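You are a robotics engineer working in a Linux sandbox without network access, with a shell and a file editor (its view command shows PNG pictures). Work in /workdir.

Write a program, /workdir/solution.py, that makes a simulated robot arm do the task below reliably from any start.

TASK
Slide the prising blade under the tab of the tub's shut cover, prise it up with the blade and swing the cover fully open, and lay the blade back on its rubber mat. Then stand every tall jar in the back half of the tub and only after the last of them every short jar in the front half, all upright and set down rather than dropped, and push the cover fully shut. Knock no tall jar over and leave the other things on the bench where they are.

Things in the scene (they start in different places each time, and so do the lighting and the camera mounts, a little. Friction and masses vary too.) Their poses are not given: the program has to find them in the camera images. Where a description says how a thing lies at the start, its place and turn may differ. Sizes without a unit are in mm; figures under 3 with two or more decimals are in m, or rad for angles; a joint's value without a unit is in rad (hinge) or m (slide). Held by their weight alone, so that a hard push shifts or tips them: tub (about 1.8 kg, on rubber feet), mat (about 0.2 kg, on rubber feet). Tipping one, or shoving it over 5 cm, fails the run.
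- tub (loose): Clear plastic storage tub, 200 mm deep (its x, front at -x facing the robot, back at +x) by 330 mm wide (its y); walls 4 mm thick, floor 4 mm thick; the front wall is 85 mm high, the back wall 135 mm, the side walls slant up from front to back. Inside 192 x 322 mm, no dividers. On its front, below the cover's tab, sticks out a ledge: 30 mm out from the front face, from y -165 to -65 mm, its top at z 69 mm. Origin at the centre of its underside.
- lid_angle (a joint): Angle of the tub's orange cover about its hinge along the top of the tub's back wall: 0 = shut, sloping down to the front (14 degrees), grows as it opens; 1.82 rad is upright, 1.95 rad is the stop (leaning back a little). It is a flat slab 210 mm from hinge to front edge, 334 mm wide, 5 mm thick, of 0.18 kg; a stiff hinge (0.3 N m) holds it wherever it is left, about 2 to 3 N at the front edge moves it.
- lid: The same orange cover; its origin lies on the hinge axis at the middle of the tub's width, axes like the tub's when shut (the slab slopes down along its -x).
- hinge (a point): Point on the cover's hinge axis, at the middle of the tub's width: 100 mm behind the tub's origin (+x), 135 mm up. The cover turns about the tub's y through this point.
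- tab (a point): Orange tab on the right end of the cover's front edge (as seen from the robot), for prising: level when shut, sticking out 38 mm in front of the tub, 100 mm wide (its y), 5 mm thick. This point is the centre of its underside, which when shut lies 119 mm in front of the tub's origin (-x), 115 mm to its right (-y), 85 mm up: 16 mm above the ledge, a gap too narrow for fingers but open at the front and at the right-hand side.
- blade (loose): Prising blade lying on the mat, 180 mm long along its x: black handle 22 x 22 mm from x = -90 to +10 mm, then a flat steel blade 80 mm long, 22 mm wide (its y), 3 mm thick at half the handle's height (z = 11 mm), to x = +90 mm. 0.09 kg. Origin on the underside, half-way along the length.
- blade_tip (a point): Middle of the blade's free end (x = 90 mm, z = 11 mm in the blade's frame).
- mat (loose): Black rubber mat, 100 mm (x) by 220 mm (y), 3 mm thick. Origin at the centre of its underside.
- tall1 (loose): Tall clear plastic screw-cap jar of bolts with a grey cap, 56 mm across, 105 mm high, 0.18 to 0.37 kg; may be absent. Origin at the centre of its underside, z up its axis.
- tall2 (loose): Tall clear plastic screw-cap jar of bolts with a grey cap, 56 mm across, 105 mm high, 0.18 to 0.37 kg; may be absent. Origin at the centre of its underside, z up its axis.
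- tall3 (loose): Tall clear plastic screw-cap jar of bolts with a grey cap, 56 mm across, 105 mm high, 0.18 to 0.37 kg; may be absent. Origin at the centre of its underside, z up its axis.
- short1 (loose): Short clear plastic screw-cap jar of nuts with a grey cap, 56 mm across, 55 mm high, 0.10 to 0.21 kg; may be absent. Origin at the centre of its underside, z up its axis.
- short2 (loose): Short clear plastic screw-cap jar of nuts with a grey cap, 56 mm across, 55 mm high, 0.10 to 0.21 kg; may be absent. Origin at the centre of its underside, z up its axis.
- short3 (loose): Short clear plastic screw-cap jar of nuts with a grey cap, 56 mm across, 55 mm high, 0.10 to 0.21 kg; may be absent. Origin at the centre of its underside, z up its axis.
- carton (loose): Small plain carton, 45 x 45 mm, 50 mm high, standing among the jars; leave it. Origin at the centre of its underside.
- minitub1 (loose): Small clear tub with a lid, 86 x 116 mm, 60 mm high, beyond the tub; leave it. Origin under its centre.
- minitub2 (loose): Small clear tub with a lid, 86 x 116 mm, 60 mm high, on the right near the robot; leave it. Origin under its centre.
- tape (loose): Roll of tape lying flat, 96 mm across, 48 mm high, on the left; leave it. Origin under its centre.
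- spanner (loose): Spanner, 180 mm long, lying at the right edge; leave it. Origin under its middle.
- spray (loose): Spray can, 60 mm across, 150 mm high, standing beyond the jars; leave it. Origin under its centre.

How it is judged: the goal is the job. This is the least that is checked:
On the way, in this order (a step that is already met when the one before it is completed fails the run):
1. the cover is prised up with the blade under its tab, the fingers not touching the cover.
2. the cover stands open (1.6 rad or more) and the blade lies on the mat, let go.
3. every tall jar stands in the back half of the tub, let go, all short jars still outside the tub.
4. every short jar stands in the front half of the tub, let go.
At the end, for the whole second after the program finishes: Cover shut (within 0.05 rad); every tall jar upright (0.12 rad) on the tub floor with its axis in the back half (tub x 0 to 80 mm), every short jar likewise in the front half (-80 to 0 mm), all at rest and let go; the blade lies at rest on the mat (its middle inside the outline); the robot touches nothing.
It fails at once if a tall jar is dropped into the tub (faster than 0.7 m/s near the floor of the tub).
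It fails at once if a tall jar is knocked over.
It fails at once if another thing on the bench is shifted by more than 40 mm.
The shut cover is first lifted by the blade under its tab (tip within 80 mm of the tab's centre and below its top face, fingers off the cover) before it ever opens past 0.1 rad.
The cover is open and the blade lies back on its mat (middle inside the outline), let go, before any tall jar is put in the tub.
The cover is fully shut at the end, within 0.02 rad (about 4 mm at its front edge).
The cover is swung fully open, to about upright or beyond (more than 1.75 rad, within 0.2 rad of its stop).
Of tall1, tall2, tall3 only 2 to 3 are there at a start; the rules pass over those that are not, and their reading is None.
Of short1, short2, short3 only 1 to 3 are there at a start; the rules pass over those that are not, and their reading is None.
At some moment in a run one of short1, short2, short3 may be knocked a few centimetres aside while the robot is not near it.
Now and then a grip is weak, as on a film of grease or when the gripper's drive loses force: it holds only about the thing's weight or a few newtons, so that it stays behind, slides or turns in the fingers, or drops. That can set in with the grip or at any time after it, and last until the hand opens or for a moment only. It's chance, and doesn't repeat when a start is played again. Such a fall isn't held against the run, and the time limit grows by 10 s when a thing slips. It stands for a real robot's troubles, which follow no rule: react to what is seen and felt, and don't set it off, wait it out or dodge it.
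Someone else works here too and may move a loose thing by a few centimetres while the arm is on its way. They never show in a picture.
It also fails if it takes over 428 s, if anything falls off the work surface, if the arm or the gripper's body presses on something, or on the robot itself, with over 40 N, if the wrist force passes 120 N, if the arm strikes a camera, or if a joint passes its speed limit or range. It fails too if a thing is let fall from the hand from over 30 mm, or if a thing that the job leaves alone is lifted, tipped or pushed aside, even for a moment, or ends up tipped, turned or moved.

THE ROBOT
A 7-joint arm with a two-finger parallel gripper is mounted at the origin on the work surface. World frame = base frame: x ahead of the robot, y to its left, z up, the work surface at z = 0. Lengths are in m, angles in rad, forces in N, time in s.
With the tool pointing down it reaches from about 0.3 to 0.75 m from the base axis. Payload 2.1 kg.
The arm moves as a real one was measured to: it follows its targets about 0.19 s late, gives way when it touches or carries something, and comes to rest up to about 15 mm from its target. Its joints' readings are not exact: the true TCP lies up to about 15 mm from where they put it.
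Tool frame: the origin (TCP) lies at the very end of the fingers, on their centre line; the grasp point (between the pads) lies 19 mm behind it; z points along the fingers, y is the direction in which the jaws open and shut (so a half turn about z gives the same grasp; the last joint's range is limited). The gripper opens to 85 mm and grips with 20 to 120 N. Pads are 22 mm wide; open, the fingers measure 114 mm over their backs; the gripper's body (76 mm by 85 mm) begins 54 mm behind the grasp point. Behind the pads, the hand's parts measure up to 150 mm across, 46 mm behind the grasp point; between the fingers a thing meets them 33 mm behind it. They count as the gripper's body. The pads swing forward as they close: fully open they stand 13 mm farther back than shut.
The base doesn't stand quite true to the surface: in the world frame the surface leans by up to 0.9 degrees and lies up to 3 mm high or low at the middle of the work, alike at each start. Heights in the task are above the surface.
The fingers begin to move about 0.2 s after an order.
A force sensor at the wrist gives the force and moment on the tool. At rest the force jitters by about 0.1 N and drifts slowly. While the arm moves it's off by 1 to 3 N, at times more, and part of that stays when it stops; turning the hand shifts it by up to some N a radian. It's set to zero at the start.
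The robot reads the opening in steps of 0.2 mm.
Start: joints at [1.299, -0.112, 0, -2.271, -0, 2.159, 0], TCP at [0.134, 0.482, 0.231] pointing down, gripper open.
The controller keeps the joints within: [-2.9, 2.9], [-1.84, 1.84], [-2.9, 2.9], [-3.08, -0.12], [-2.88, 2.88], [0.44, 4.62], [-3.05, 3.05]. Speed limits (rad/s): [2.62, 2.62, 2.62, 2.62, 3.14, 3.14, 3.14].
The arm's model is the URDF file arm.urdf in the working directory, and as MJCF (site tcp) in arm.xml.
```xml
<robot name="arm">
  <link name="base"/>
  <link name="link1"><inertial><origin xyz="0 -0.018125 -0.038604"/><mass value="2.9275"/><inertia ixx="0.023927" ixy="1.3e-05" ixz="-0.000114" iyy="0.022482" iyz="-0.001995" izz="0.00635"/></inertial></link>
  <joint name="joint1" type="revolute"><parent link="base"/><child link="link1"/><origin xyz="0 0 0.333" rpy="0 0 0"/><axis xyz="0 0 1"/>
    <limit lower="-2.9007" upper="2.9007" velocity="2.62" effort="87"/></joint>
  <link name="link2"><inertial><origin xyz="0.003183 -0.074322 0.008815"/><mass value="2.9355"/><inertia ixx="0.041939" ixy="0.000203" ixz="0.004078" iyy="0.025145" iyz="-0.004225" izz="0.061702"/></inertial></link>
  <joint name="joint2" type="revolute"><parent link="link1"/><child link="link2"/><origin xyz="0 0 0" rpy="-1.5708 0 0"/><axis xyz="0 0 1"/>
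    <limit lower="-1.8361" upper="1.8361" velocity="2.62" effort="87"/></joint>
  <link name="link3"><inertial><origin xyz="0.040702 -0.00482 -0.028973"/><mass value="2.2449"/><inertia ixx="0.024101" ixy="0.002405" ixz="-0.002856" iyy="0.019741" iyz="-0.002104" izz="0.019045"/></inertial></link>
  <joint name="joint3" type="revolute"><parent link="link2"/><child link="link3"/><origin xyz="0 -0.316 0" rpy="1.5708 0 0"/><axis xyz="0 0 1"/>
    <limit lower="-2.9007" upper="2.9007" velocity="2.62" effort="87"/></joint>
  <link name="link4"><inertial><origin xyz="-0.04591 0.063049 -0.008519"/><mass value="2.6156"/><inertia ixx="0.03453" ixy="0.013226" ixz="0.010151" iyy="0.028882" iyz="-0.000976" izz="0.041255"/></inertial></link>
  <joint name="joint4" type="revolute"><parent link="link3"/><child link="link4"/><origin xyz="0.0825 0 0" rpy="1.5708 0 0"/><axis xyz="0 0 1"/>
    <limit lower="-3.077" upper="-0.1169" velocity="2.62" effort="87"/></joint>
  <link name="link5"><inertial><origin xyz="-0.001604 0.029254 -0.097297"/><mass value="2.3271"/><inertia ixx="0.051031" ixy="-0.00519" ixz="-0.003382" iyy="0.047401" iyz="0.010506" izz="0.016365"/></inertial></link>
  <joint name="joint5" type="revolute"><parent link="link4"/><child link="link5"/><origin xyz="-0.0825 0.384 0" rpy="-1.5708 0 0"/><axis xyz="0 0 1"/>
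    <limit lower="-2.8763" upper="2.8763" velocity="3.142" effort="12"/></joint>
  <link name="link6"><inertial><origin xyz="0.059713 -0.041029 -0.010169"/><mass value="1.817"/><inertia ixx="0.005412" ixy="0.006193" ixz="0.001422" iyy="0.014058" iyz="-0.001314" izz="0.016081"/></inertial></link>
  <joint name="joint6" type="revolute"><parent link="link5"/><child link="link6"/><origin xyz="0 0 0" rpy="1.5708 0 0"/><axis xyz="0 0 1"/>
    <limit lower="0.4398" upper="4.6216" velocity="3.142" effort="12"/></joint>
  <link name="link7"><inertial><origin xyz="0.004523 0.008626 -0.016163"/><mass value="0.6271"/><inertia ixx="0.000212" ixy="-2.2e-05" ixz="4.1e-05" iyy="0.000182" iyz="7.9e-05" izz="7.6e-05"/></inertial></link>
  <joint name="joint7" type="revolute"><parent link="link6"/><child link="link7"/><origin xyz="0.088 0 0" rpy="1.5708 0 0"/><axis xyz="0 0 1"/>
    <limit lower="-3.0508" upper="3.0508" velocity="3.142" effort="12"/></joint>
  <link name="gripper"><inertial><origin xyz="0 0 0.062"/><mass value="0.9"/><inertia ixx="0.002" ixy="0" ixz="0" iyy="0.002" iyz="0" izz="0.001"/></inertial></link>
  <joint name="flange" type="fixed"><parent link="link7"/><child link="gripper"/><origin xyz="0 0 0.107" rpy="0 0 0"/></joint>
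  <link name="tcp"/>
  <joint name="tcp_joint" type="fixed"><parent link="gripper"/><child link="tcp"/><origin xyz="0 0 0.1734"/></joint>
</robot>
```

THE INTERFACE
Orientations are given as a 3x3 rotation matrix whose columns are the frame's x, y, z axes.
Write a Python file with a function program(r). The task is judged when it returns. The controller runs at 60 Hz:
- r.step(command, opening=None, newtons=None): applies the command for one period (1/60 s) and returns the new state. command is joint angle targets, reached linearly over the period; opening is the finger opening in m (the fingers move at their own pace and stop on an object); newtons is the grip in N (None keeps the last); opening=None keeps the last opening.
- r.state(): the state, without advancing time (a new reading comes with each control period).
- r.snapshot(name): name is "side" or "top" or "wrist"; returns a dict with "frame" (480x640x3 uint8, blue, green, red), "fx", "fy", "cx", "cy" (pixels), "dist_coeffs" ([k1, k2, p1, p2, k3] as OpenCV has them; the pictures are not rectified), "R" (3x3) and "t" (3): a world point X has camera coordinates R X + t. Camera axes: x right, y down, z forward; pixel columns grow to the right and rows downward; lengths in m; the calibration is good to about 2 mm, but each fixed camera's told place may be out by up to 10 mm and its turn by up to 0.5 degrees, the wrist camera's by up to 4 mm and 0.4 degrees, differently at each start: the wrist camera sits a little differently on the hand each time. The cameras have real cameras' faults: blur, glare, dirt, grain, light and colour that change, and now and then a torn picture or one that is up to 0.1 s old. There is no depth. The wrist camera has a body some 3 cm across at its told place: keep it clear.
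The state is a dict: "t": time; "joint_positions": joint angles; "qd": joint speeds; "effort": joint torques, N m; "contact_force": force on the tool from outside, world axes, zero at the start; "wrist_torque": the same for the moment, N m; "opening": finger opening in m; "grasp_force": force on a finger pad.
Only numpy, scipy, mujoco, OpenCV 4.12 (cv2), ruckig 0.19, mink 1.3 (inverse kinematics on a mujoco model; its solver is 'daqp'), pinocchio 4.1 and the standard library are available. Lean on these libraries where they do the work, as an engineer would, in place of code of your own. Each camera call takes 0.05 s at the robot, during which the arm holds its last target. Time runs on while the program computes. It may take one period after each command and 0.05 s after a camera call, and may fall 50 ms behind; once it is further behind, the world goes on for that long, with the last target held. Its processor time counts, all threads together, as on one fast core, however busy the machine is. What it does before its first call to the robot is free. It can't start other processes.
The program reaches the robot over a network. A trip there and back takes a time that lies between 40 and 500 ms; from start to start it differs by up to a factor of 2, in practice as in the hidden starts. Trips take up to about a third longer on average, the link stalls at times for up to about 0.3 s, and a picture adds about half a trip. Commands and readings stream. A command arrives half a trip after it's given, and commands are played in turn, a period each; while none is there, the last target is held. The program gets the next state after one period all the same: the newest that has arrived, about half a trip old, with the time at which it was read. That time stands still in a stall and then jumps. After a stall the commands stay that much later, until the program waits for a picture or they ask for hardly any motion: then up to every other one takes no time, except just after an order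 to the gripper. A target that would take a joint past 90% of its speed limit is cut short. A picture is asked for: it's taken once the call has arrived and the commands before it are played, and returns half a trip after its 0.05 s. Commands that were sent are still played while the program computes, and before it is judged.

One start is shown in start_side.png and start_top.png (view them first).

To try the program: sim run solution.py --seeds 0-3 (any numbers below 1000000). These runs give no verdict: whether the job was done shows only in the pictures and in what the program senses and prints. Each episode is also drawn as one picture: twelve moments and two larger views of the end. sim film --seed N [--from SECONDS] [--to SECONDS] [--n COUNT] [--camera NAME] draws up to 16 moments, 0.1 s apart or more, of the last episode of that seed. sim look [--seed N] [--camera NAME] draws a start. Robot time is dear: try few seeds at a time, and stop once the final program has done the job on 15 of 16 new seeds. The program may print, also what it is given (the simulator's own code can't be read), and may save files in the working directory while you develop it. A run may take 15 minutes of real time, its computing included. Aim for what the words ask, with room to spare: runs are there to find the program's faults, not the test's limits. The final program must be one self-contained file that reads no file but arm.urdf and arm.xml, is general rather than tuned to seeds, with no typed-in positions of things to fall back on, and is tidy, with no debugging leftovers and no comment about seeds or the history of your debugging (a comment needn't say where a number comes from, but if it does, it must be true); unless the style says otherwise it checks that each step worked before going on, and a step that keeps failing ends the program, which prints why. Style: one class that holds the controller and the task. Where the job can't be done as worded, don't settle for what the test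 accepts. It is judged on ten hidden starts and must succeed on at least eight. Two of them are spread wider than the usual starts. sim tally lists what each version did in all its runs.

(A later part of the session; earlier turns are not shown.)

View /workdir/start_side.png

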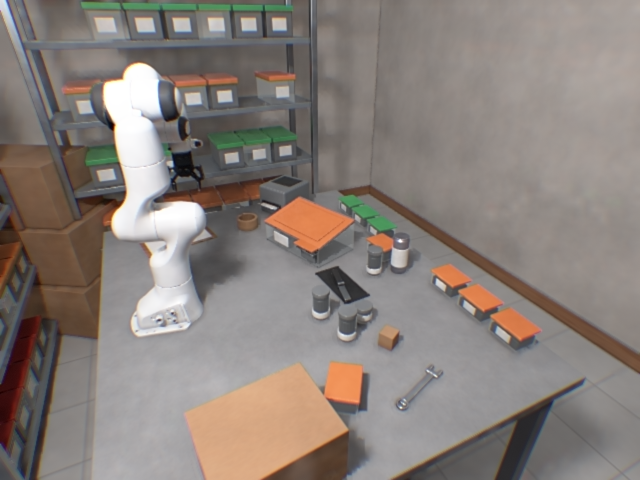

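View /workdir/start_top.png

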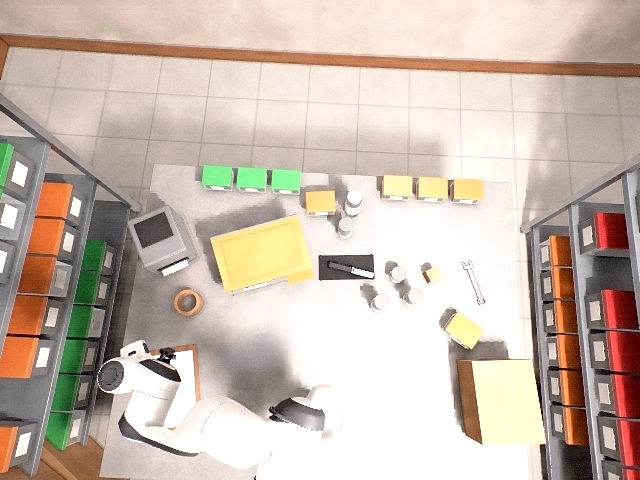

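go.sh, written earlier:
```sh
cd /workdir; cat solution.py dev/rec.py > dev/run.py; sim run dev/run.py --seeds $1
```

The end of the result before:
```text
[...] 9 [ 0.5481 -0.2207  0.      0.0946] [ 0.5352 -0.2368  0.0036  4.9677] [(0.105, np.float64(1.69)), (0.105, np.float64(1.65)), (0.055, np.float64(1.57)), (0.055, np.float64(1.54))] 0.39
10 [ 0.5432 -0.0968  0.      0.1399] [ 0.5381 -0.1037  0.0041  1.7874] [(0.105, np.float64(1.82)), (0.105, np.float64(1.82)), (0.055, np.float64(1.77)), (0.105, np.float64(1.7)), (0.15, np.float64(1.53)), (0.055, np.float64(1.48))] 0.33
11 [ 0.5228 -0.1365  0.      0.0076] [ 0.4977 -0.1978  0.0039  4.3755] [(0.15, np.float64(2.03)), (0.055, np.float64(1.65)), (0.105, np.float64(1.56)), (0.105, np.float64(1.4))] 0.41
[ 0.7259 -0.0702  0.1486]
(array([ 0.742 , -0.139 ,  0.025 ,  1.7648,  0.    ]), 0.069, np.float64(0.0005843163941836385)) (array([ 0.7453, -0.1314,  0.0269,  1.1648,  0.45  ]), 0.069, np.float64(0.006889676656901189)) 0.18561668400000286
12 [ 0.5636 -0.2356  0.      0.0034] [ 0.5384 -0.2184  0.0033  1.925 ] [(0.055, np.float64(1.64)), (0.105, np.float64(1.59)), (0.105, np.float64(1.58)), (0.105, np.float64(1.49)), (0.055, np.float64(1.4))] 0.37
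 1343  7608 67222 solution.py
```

```bash
cd /workdir && sed -n 1,480p solution.py
```

```bash
cd /workdir && sed -n 480,920p solution.py
```

```bash
cd /workdir && sed -n 920,1400p solution.py; cat dev/rec.py dev/go.sh dev/off.py dev/t9.py
```

```text
"""Prise a tub open with a blade, stand jars in it and shut it again.

All seeing is done with the wrist camera, by fitting the things' known outlines to the edges in
its pictures. A first survey of the bench also calibrates the arm's joint readings, the lean of
the bench and the camera's mount; from then on everything is in a frame with the bench at z = 0.

A thing's pose is (x, y, z, yaw). A hand pose is (x, y, z, yaw, tilt) of the TCP: the fingers
point down, tilt swings them towards the direction yaw, and the camera is on the opposite side.
"""
from collections import deque
from types import SimpleNamespace

import cv2
import mink
import mujoco
import numpy as np
from scipy.optimize import least_squares
from scipy.signal import convolve, windows
from scipy.spatial.transform import Rotation

# The arm as a joint spring plus a spring at the flange; rounded values that agree with its logged torques.
DT = 1 / 60
JOINT_STIFFNESS = np.array([40.0, 30, 50, 25, 35, 25, 10])
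JOINT_DAMPING = np.array([4.0, 6, 5, 5, 3, 2, 1])
FLANGE_STIFFNESS = np.array([400.0] * 3 + [15.0] * 3)
FLANGE_DAMPING = np.array([37.0] * 3 + [2.0] * 3)
FRICTION = np.array([0.70, 0.90, 0.60, 0.80, 0.80, 0.73, 0.33])
SAG_TORQUE = np.array([0, -0.32, 0, -0.35, 0.1, -0.07, 0])
JOINT_SPEED = np.array([0.9, 0.9, 0.9, 0.9, 1.2, 1.2, 1.4])
FAST, MEDIUM, SLOW, CREEP = 0.30, 0.12, 0.05, 0.018
OPEN = 0.085
PAD_CENTRE = 0.019
LIGHT_GRIP, FIRM_GRIP = 20, 100
UP = np.array([0, 0, 1.0])

# The things.
JAR_RADIUS, TALL, SHORT = 0.028, 0.105, 0.055
CAN_HEIGHT = 0.150
TUB_FLOOR = 0.004
HINGE = np.array([0.100, 0.0, 0.135])
SLOPE = np.arctan2(0.050, 0.200)
COVER_STOP, FULLY_OPEN = 1.95, 1.85
JAR_WIDTH, BLADE_WIDTH = 0.055, 0.021
JAR_WEIGHT = {TALL: 2.7, SHORT: 1.5}
MAT_TOP = 0.003
BLADE_TIP = np.array([0.090, 0.0, 0.011])

# How the job is done.
BLADE_GRIP = np.array([-0.030, 0.0, 0.003])
PRISE_POINT = np.array([-0.112, -0.120, 0.077])
RUN_UP = np.array([0.050, 0.0, 0.0])
GRIP_DEPTH = {TALL: 0.036, SHORT: 0.030}
GRIP_TILT = {TALL: 0.15, SHORT: 0.0}
SLOTS = {TALL: [(0.048, y) for y in (0.0, 0.086, -0.086)], SHORT: [(-0.047, y) for y in (0.0, 0.086, -0.086)]}
HOVER = 0.185
TUB_VIEWS = [((0.025, 0.0, 0.255), 0.36), ((0.02, 0.05, 0.28), 0.38), ((0.02, -0.05, 0.28), 0.38)]
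TRIES = 4

# Camera stations over the arm's reach: bearing, radius, height, turn of the hand, tilt.
SURVEY = [(0.72, 0.50, 0.38, 0.0, 0.0), (0.42, 0.56, 0.38, 0.0, 0.0), (0.15, 0.46, 0.34, 0.0, 0.0),
          (-0.12, 0.64, 0.34, 0.0, 0.15), (-0.38, 0.48, 0.34, 0.0, 0.0), (-0.64, 0.62, 0.34, 0.0, 0.0),
          (-0.95, 0.50, 0.34, 0.0, 0.0), (-0.60, 0.50, 0.34, -1.2, 0.0), (-0.15, 0.56, 0.34, 0.0, 0.0),
          (0.15, 0.50, 0.36, 1.2, 0.0)]
SWEEP = [(-0.08, 0.62, 0.33, 0.0, 0.0), (-0.30, 0.50, 0.33, 0.0, 0.0), (-0.55, 0.62, 0.33, 0.0, 0.0),
         (-0.85, 0.50, 0.33, 0.0, 0.0)]

# The parts of a wrist picture that a held thing hides.
BLADE_SHADE = [(322, 0), (430, 0), (430, 480), (322, 480)]
JAR_SHADE = [(310, 165), (410, 165), (490, 310), (490, 480), (265, 480), (265, 310)]


# ---------------------------------------------------------------- geometry

def rot_z(angle):
    c, s = np.cos(angle), np.sin(angle)
    return np.array([[c, -s, 0], [s, c, 0], [0, 0, 1.0]])


def rot_y(angle):
    c, s = np.cos(angle), np.sin(angle)
    return np.array([[c, 0, s], [0, 1.0, 0], [-s, 0, c]])


def wrap(angle):
    return (angle + np.pi) % (2 * np.pi) - np.pi


def bearing(point):
    return np.arctan2(point[1], point[0])


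def placed(pose, points):
    """Points of a thing's own frame in the bench frame."""
    return np.asarray(points, float) @ rot_z(pose[3]).T + pose[:3]


def local(pose, points):
    """Points of the bench frame in a thing's own frame."""
    return (np.asarray(points, float) - pose[:3]) @ rot_z(pose[3])


def swung(points, angle):
    """Points of the shut cover, in the tub's frame, once the cover is opened by an angle."""
    return (np.asarray(points, float) - HINGE) @ rot_y(angle).T + HINGE


def hand_axes(yaw, tilt):
    return rot_z(yaw) @ rot_y(-tilt) * (1, -1, -1)


def hand_pose(point, yaw, tilt=0.0):
    """A hand pose whose yaw is taken within the last joint's turn."""
    return np.r_[point, bearing(point) + wrap(yaw - bearing(point)), tilt]


def at_height(pose, z):
    return np.r_[pose[:2], z, pose[3:]]


def edges(corners, step, closed=False):
    """An outline along a polyline: an array of (point, point a little farther along)."""
    corners = np.asarray(corners, float)
    samples = []
    for a, b in zip(corners, np.roll(corners, -1, 0) if closed else corners[1:]):
        length = np.linalg.norm(b - a)
        n = max(2, int(length / step))
        points = a + np.outer((np.arange(n) + 1) / (n + 1), b - a)
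        samples.append(np.stack([points, points + (b - a) * 1e-4 / length], 1))
    return np.concatenate(samples)


def rectangle(x0, x1, half_width, z):
    return np.array([(x0, half_width, z), (x1, half_width, z), (x1, -half_width, z), (x0, -half_width, z)])


def ring(radius):
    angles = np.linspace(0, 2 * np.pi, 72, endpoint=False)[:, None] + [0, 0.004]
    return radius * np.stack([np.cos(angles), np.sin(angles), 0 * angles], -1)


CAP_EDGES = ring(JAR_RADIUS)
MAT_CORNERS = rectangle(-0.05, 0.05, 0.11, MAT_TOP)
MAT_EDGES = edges(MAT_CORNERS, 0.008, closed=True)
STEEL_CORNERS = rectangle(0.014, 0.09, 0.011, 0.0125)
HANDLE_CORNERS = rectangle(0.0, -0.09, 0.011, 0.021)
STEEL_SIDES = np.concatenate([edges(STEEL_CORNERS[:2], 0.0025), edges(STEEL_CORNERS[2:], 0.0025)])
COLLAR_EDGES = np.concatenate([edges([(x, -0.01, 0.022), (x, 0.01, 0.022)], 0.0015) for x in (0.002, 0.008)])
HELD_EDGES = np.concatenate([STEEL_SIDES[STEEL_SIDES[:, 0, 0] < 0.065], COLLAR_EDGES])
BLADE_EDGES = np.concatenate([STEEL_SIDES, edges(STEEL_CORNERS[1:3], 0.001), COLLAR_EDGES, edges(HANDLE_CORNERS, 0.005)])
COVER_CORNERS = np.array([(0.099, -0.168, 0.135), (0.099, 0.168, 0.135), (-0.103, 0.168, 0.084), (-0.103, -0.065, 0.084),
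                          (-0.138, -0.065, 0.085), (-0.138, -0.165, 0.085), (-0.103, -0.168, 0.084)])
COVER_EDGES = edges(COVER_CORNERS, 0.006, closed=True)
COVER_ACROSS = COVER_EDGES[:, 0, 0] == COVER_EDGES[:, 1, 0]
TUB_RIM = edges([(-0.13, -0.165, 0.07), (-0.1, -0.165, 0.085), (0.1, -0.165, 0.135), (0.1, 0.165, 0.135),
                 (-0.1, 0.165, 0.085), (-0.1, -0.165, 0.085)], 0.004)[:, 0]
PAD_EDGES = np.concatenate([edges(np.array(line) * (1, side, 1), 0.001) for side in (1, -1) for line in (
    [(-0.011, 0.0502, -0.023), (-0.011, 0.0502, -0.015)], [(-0.011, 0.0495, -0.0132), (-0.011, 0.0435, -0.0132)],
    [(-0.009, 0.0427, -0.0132), (0.008, 0.0427, -0.0132)], [(0.011, 0.0427, -0.017), (0.011, 0.0427, -0.035)])])


def cover_outline(tub, angle, view):
    """The cover's silhouette: of its upper and lower edges, those that look farther out.

    The hinge's rod hides the last few millimetres of the underside."""
    behind_rod = (COVER_ACROSS & (COVER_EDGES[:, 0, 0] > 0))[:, None, None] * np.array([-0.0058, 0, -0.0015])
    lower = placed(tub, swung(COVER_EDGES + behind_rod, angle))
    upper = placed(tub, swung(COVER_EDGES + (-0.001, 0, 0.005), angle))
    low, high = project(view, lower), project(view, upper)
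    along, rise = low[:, 1] - low[:, 0], high[:, 0] - low[:, 0]
    winding = np.sign(cv2.contourArea(low[:, 0].astype(np.float32), oriented=True))
    outside = winding * (rise[:, 0] * along[:, 1] - rise[:, 1] * along[:, 0]) > 0
    return np.where(outside[:, None, None], upper, lower)


def hand_clearance(pose, opening, obstacles, with_blade=False):
    """The hand's least distance from obstacles (x, y, height), negative if it would cut into one."""
    h = opening / 2
    # x from, x to, |y| from, |y| to, and how far behind the TCP the part begins
    parts = [(-0.011, 0.011, h, h + 0.008, 0.003), (-0.011, 0.011, h, h + 0.015, 0.020),
             (-0.015, 0.015, h, h + 0.025, 0.040), (-0.020, 0.020, -1, h + 0.033, 0.052),
             (-0.038, 0.038, -1, 0.045, 0.070), (-0.020, 0.020, -1, 0.070, 0.085),
             (-0.100, 0.0, -1, 0.040, 0.115), (-0.055, 0.055, -1, 0.055, 0.170)]
    parts += [(-0.120, 0.060, -1, 0.011, -0.003)] * with_blade
    x, y, z = local(pose, obstacles).T
    sin, cos = np.sin(pose[4]), np.cos(pose[4])
    least = 0.03
    for x0, x1, y0, y1, behind in parts:
        low, high = -behind * sin, -np.maximum(z, behind) * sin
        dx = np.maximum(x0 + np.minimum(low, high) - x, x - x1 - np.maximum(low, high))
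        dy = np.maximum(y0 - np.abs(y), np.abs(y) - y1)
        beside = np.hypot(np.maximum(dx, 0), np.maximum(dy, 0)) + np.minimum(np.maximum(dx, dy), 0)
        above = behind * cos + min(x0 * sin, x1 * sin) - z - 0.004
        least = np.maximum(beside, above).min(initial=least)
    return least


# ---------------------------------------------------------------- pictures

def make_view(shot, opening, shade=None):
    """A rectified wrist picture in log brightness, its orange parts, and where the hand is not in the way."""
    K = np.array([[shot["fx"], 0, shot["cx"]], [0, shot["fy"], shot["cy"]], [0, 0, 1.0]])
    frame = cv2.undistort(shot["frame"], K, np.asarray(shot["dist_coeffs"], float))
    image = cv2.log(cv2.GaussianBlur(frame.astype(np.float32), (0, 0), 1.0) + float(0.15 * frame.mean() + 1))
    du, dv = np.array([122, 20]) * (1 - opening / OPEN)
    left = [(0, 480), (0, 395), (130 + du, 372 - dv), (205 + du, 308 - dv), (258 + du, 308 - dv), (262 + du, 420), (300 + du, 450)]
    right = [(500 - du, 450), (470 - du, 390), (478 - du, 308 - dv), (545 - du, 308 - dv), (640, 370 - dv), (640, 480)]
    valid = np.zeros(frame.shape[:2], np.uint8)
    valid[8:-8, 8:-8] = 1
    for polygon in filter(None, (left + right, shade)):
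        cv2.fillPoly(valid, [np.array(polygon, np.int32)], 0)
    return SimpleNamespace(K=K, frame=frame, image=image, valid=valid, orange=np.clip((redness(image) - 0.15) / 0.45, 0, 1))


def project(view, points):
    p = (points @ view.R.T + view.t) @ view.K.T
    return p[..., :2] / np.maximum(p[..., 2:], 1e-3)


def sample(image, pixels):
    pixels = np.clip(pixels, -1e3, 1e4).astype(np.float32)
    return cv2.remap(image, pixels[..., 0], pixels[..., 1], cv2.INTER_LINEAR)


def make_grid(centre, half, cell):
    n = (2 * np.ceil(np.ones(2) * half / cell) + 1).astype(int)
    return SimpleNamespace(origin=np.asarray(centre[:2]) - cell * (n // 2), cell=cell, size=(int(n[0]), int(n[1])))


def grid_points(grid):
    return grid.origin + grid.cell * np.dstack(np.meshgrid(*map(np.arange, grid.size)))


def flatten(view, grid, z):
    """The picture and its mask as maps of the level plane at height z: columns along x, rows along y."""
    plane = np.array([[grid.cell, 0, grid.origin[0]], [0, grid.cell, grid.origin[1]], [0, 0, z]])
    H = view.K @ (view.R @ plane + np.outer(view.t, [0, 0, 1]))
    flags = cv2.INTER_LINEAR | cv2.WARP_INVERSE_MAP
    image, seen = (cv2.warpPerspective(a, H, grid.size, flags=flags) for a in (view.image, view.valid))
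    return image, seen.astype(np.float32)


def mosaic(views, grid, z, measure):
    """The mean over the views of measure(map, mask); zero where no view reaches."""
    total, count = 0, 0
    for view in views:
        image, seen = flatten(view, grid, z)
        total = total + seen[..., None] * np.atleast_3d(measure(image, seen))
        count = count + seen[..., None]
    return total / np.maximum(count, 1)


def typical(values, seen):
    """The median of a map where it is seen."""
    return np.median(values[seen > 0][::7]) if seen.any() else 0


def redness(image, seen=None):
    return image[..., 2] - 0.5 * (image[..., 0] + image[..., 1])


def brightness(image, seen):
    grey = image[..., 1]
    return np.clip(grey - typical(grey, seen), -0.7, 0.3)


def sharp_edges(image, seen):
    """The direction of sharp edges as a doubled angle, and their presence; faint ones count fully."""
    fine = image - cv2.GaussianBlur(image, (0, 0), 1.5)
    gx, gy = cv2.Sobel(fine, -1, 1, 0), cv2.Sobel(fine, -1, 0, 1)
    xx, yy, xy = (cv2.transform(g, np.ones((1, 3), np.float32)) for g in (gx * gx, gy * gy, gx * gy))
    energy = xx + yy
    noise = typical(energy, seen) + 1e-6
    norm = 0.5 * (energy + cv2.blur(energy, (5, 5))) + 2 * noise
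    return np.dstack([(xx - yy) / norm, 2 * xy / norm, energy / (energy + 20 * noise)]) * seen[..., None]


def correlate(field, kernel):
    return cv2.filter2D(field, -1, kernel.astype(np.float32), borderType=cv2.BORDER_CONSTANT)


def outline_match(field, grid, outline, yaw=0.0):
    """How well an outline, turned by yaw, lies along sharp edges when put at each cell."""
    outline = (outline @ rot_z(yaw).T)[..., :2]
    along = outline[:, 1] - outline[:, 0]
    angle = 2 * np.arctan2(along[:, 1], along[:, 0]) + np.pi
    cells = np.round(outline[:, 0] / grid.cell).astype(int)
    n = np.abs(cells).max()
    score = 0
    for channel, weight in enumerate((np.cos(angle), np.sin(angle))):
        kernel = np.zeros((2 * n + 1, 2 * n + 1))
        np.add.at(kernel, (cells[:, 1] + n, cells[:, 0] + n), weight / len(cells))
        score = score + correlate(field[..., channel], kernel)
    return score


def area_kernel(grid, corners, yaw=0.0, rim=0):
    """A kernel for the mean inside a polygon, less the mean over a rim of some cells around it."""
    cells = np.round((corners @ rot_z(yaw).T)[:, :2] / grid.cell).astype(np.int32)
    n = np.abs(cells).max() + rim
    inside = cv2.fillPoly(np.zeros((2 * n + 1, 2 * n + 1), np.float32), [cells + n], 1)
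    around = cv2.dilate(inside, np.ones((2 * rim + 1, 2 * rim + 1))) - inside
    return inside / inside.sum() - around / max(around.sum(), 1)


def peak(score, grid):
    _, best, _, cell = cv2.minMaxLoc(score)
    return best, grid.origin + grid.cell * np.array(cell)


def best_pose(grid, yaws, score):
    """The pose on the bench with the highest score(yaw)."""
    _, xy, yaw = max(((*peak(score(yaw), grid), yaw) for yaw in yaws), key=lambda found: found[0])
    return np.r_[xy, 0, yaw]


def find_edges(view, outline, reach, orange=False):
    """The picture's edges within reach pixels of an outline; optionally only those of orange things."""
    offsets = np.arange(-reach - 1, reach + 1.1, 0.5)
    pixels = project(view, outline)
    along = pixels[:, 1] - pixels[:, 0]
    along /= np.linalg.norm(along, axis=1, keepdims=True) + 1e-12
    normal = along[:, ::-1] * (1, -1)
    lines = pixels[:, :1] + offsets[:, None] * normal[:, None]
    seen = sample(view.valid, lines).min(1) > 0
    profile = sum(sample(view.orange if orange else view.image, lines + k * along[:, None]) for k in (-2, 0, 2)) / 3
    if orange:
        slope = 0.15 * np.abs(profile[:, 2:] - profile[:, :-2])
        seen &= profile.min(1) < 0.6
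    else:
        profile = np.exp(profile)
        slope = np.sqrt(np.mean((profile[:, 2:] - profile[:, :-2]) ** 2, 2)) / profile.mean((1, 2))[:, None]
    left, mid, right = slope[:, :-2], slope[:, 1:-1], slope[:, 2:]
    merit = ((mid > left) & (mid >= right) & (mid > 0.004)) * np.sqrt(mid) * np.exp(-(offsets[2:-2] / reach) ** 2)
    at = np.arange(len(merit)), merit.argmax(1)
    shift = offsets[2:-2][at[1]] + 0.25 * (left - right)[at] / np.minimum((left - 2 * mid + right)[at], -1e-9)
    keep = seen & (merit[at] > 0)
    return SimpleNamespace(view=view, keep=keep, visible=seen.sum(), normal=normal[keep],
                           pixels=(pixels[:, 0] + shift[:, None] * normal)[keep],
                           weight=np.minimum(mid[at] / 0.012, 1)[keep])


def misses(match, outline):
    """How many pixels each point of an outline is off the edge found for it."""
    return ((project(match.view, outline[match.keep, 0]) - match.pixels) * match.normal).sum(1)


def tempered(errors, scale):
    """Errors whose squares grow only slowly beyond scale, so that stray edges count little."""
    return scale * np.sign(errors) * np.sqrt(np.log1p((errors / scale) ** 2))


def fit_outline(views, outline, start, spread, reaches=(8, 4, 2), orange=False, least_visible=0.3):
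    """Fits outline(parameters, view) to the views' edges, the parameters held loosely to start.

    Returns the parameters and the share of the visible outline that lies on an edge."""
    start, spread = np.array(start, float), np.array(spread, float)
    params = start
    for reach in reaches:
        matches = [find_edges(view, outline(params, view), reach, orange) for view in views]
        matches = [m for m in matches if m.visible >= least_visible * len(m.keep) and m.keep.any()]
        if not matches:
            return start, 0.0
        weights = np.concatenate([m.weight for m in matches])

        def errors(p):
            return np.concatenate([misses(m, outline(p, m.view)) for m in matches])

        params = least_squares(lambda p: np.r_[0.5 * weights * tempered(errors(p), reach / 2), (p - start) / spread],
                               params, x_scale=spread, max_nfev=6).x
    return params, (weights * (np.abs(errors(params)) < 1.5)).sum() / sum(m.visible for m in matches)


def find_tub(views, grid):
    """Roughly where the shut tub stands, from the colour of its cover."""
    red = mosaic(views, grid, 0.112, redness)
    return best_pose(grid, np.arange(-0.9, 1.5, 0.04), lambda yaw: correlate(red, area_kernel(grid, COVER_CORNERS, yaw, 4)))


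def find_mat(views, grid):
    """The mat's pose, or None: of the dark patches of its size, the one whose outline fits in most views."""
    dark = mosaic(views, grid, MAT_TOP, lambda image, seen: -brightness(image, seen) * (np.abs(redness(image)) < 0.25))
    yaws = np.arange(-1.55, 1.6, 0.07)
    scores = np.array([correlate(dark, area_kernel(grid, MAT_CORNERS, yaw, 3)) for yaw in yaws])
    points, found = grid_points(grid), []
    for _ in range(4):
        turn, row, column = np.unravel_index(scores.argmax(), scores.shape)
        start = np.r_[points[row, column], 0, yaws[turn]]
        scores[:, np.linalg.norm(points - start[:2], axis=2) < 0.06] = -1
        fits = [fit_outline([view], lambda p, _: placed(p, MAT_EDGES), start, (0.01, 0.01, 0.003, 0.05), (12, 5, 2), least_visible=0.55)
                for view in views]
        fits = [fit for fit, support in fits if support > 0.72]
        if fits:
            found.append((len(fits), at_height(np.median(fits, 0), 0)))
    return max(found, key=lambda f: f[0])[1] if found else None


def find_blade(views, near, half, z):
    """The blade's pose, or None, where it lies on a floor at height z."""
    grid = make_grid(near, half + 0.09, 0.002)
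    field, light = (mosaic(views, grid, z + 0.015, measure) for measure in (sharp_edges, brightness))

    def score(yaw):
        contrast = sum(sign * correlate(light, area_kernel(grid, part, yaw))
                       for sign, part in ((1, STEEL_CORNERS), (-1, HANDLE_CORNERS)))
        return outline_match(field, grid, BLADE_EDGES, yaw) + 0.5 * contrast

    start = at_height(best_pose(grid, np.arange(0, 2 * np.pi, 0.06), score), z)
    pose, support = fit_outline(views, lambda p, _: placed(p, BLADE_EDGES), start, (0.005, 0.005, 0.001, 0.05), (5, 3, 2))
    return pose if support > 0.5 else None


def find_caps(views, grid, heights, floor=0.0, least_merit=1.1):
    """Round tops at the given heights above a floor, best first; each has its centre and height."""
    inner, whole = (area_kernel(grid, ring(radius)[:, 0]) for radius in (0.021, JAR_RADIUS))
    found = []
    for height in heights:
        total, count = 0, 0
        for view in views:
            image, seen = flatten(view, grid, floor + height)
            if not seen.any():
                continue
            field = sharp_edges(image, seen)
            clutter = field[..., 2] * (height != CAN_HEIGHT) + (redness(image) > 0.3)
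            score = outline_match(field, grid, CAP_EDGES) - 1.5 * correlate(clutter, inner)
            in_sight = correlate(seen, whole) > 0.9
            total = total + in_sight * cv2.dilate(np.maximum(score, 0), np.ones((3, 3)))
            count = count + in_sight
        score = (total / (count + 0.3) + np.zeros(grid.size[::-1])).astype(np.float32)
        for _ in range(6):
            best, xy = peak(score, grid)
            if best < 0.25 * least_merit:
                break
            score[np.linalg.norm(grid_points(grid) - xy, axis=2) < 0.03] = 0
            centre, support = fit_outline(views, lambda p, _: CAP_EDGES + p, [*xy, floor + height], (0.005, 0.005, 0.002), (4, 2))
            if best + support > least_merit and abs(centre[2] - floor - height) < 0.012:
                found.append(SimpleNamespace(centre=centre, height=height, merit=best + support))
    caps = []
    for cap in sorted(found, key=lambda c: -c.merit):
        if all(np.linalg.norm((cap.centre - other.centre)[:2]) > 0.05 for other in caps):
            caps.append(cap)
    return caps


def find_clutter(views, grid):
    """Points (x, y, height) on the carton and the small tubs, from their colours."""
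    points = []
    for height in (0.050, 0.060):
        coloured = mosaic(views, grid, height, lambda image, _: redness(image) > 0.22)[..., 0] > 0.65
        rim = cv2.morphologyEx(cv2.morphologyEx(coloured.astype(np.uint8), cv2.MORPH_OPEN, np.ones((4, 4))),
                               cv2.MORPH_GRADIENT, np.ones((3, 3)))
        points.append(np.insert(grid_points(grid)[rim > 0], 2, height, 1))
    return np.concatenate(points)


def find_cover(view, tub, angle, angle_known):
    """The tub's pose and the cover's angle, or None. The tub may have been moved by some centimetres."""
    def coverage(p):
        corners = project(view, placed(p[:4], swung(COVER_CORNERS, p[4]))) / 4
        inside = cv2.fillPoly(np.zeros(gain.shape, np.uint8), [np.clip(corners, -999, 999).astype(np.int32)], 1)
        return gain[inside > 0].sum() - np.linalg.norm((p - start)[:4] * (1, 1, 1, 0.1)) * 200

    gain = ((view.orange - 0.5) * view.valid)[::4, ::4]
    params = start = np.r_[tub, angle]
    steps = np.linspace(-1, 1, 13)
    for scale in (1.0, 0.5, 0.2):
        if not angle_known:
            params = max((np.r_[params[:4], a] for a in np.arange(0, COVER_STOP + 0.02, 0.025)), key=coverage)
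        params = max((params + 0.06 * scale * np.array([x, y, 0, 0, 0]) for x in steps for y in steps), key=coverage)
        params = max((params + (0, 0, 0, 0.2 * scale * turn, 0) for turn in steps), key=coverage)
    fits = []
    for guess in (params, np.r_[tub, params[4]]):
        fit, support = fit_outline([view], lambda p, _: cover_outline(p[:4], p[4], view), guess,
                                   (0.01, 0.01, 0.0005, 0.03, 0.005 if angle_known else 0.05), (12, 8, 4, 3), True, 0.08)
        on_edge = find_edges(view, cover_outline(fit[:4], fit[4], view), 4, True).keep
        if support > 0.55 and min(on_edge[COVER_ACROSS].sum(), on_edge[~COVER_ACROSS].sum()) >= 5:
            fits.append((support * on_edge.sum(), np.r_[fit[:2], 0, fit[3]], max(fit[4], 0)))
    return max(fits, key=lambda fit: fit[0])[1:] if fits else None


# ---------------------------------------------------------------- controller and task
```

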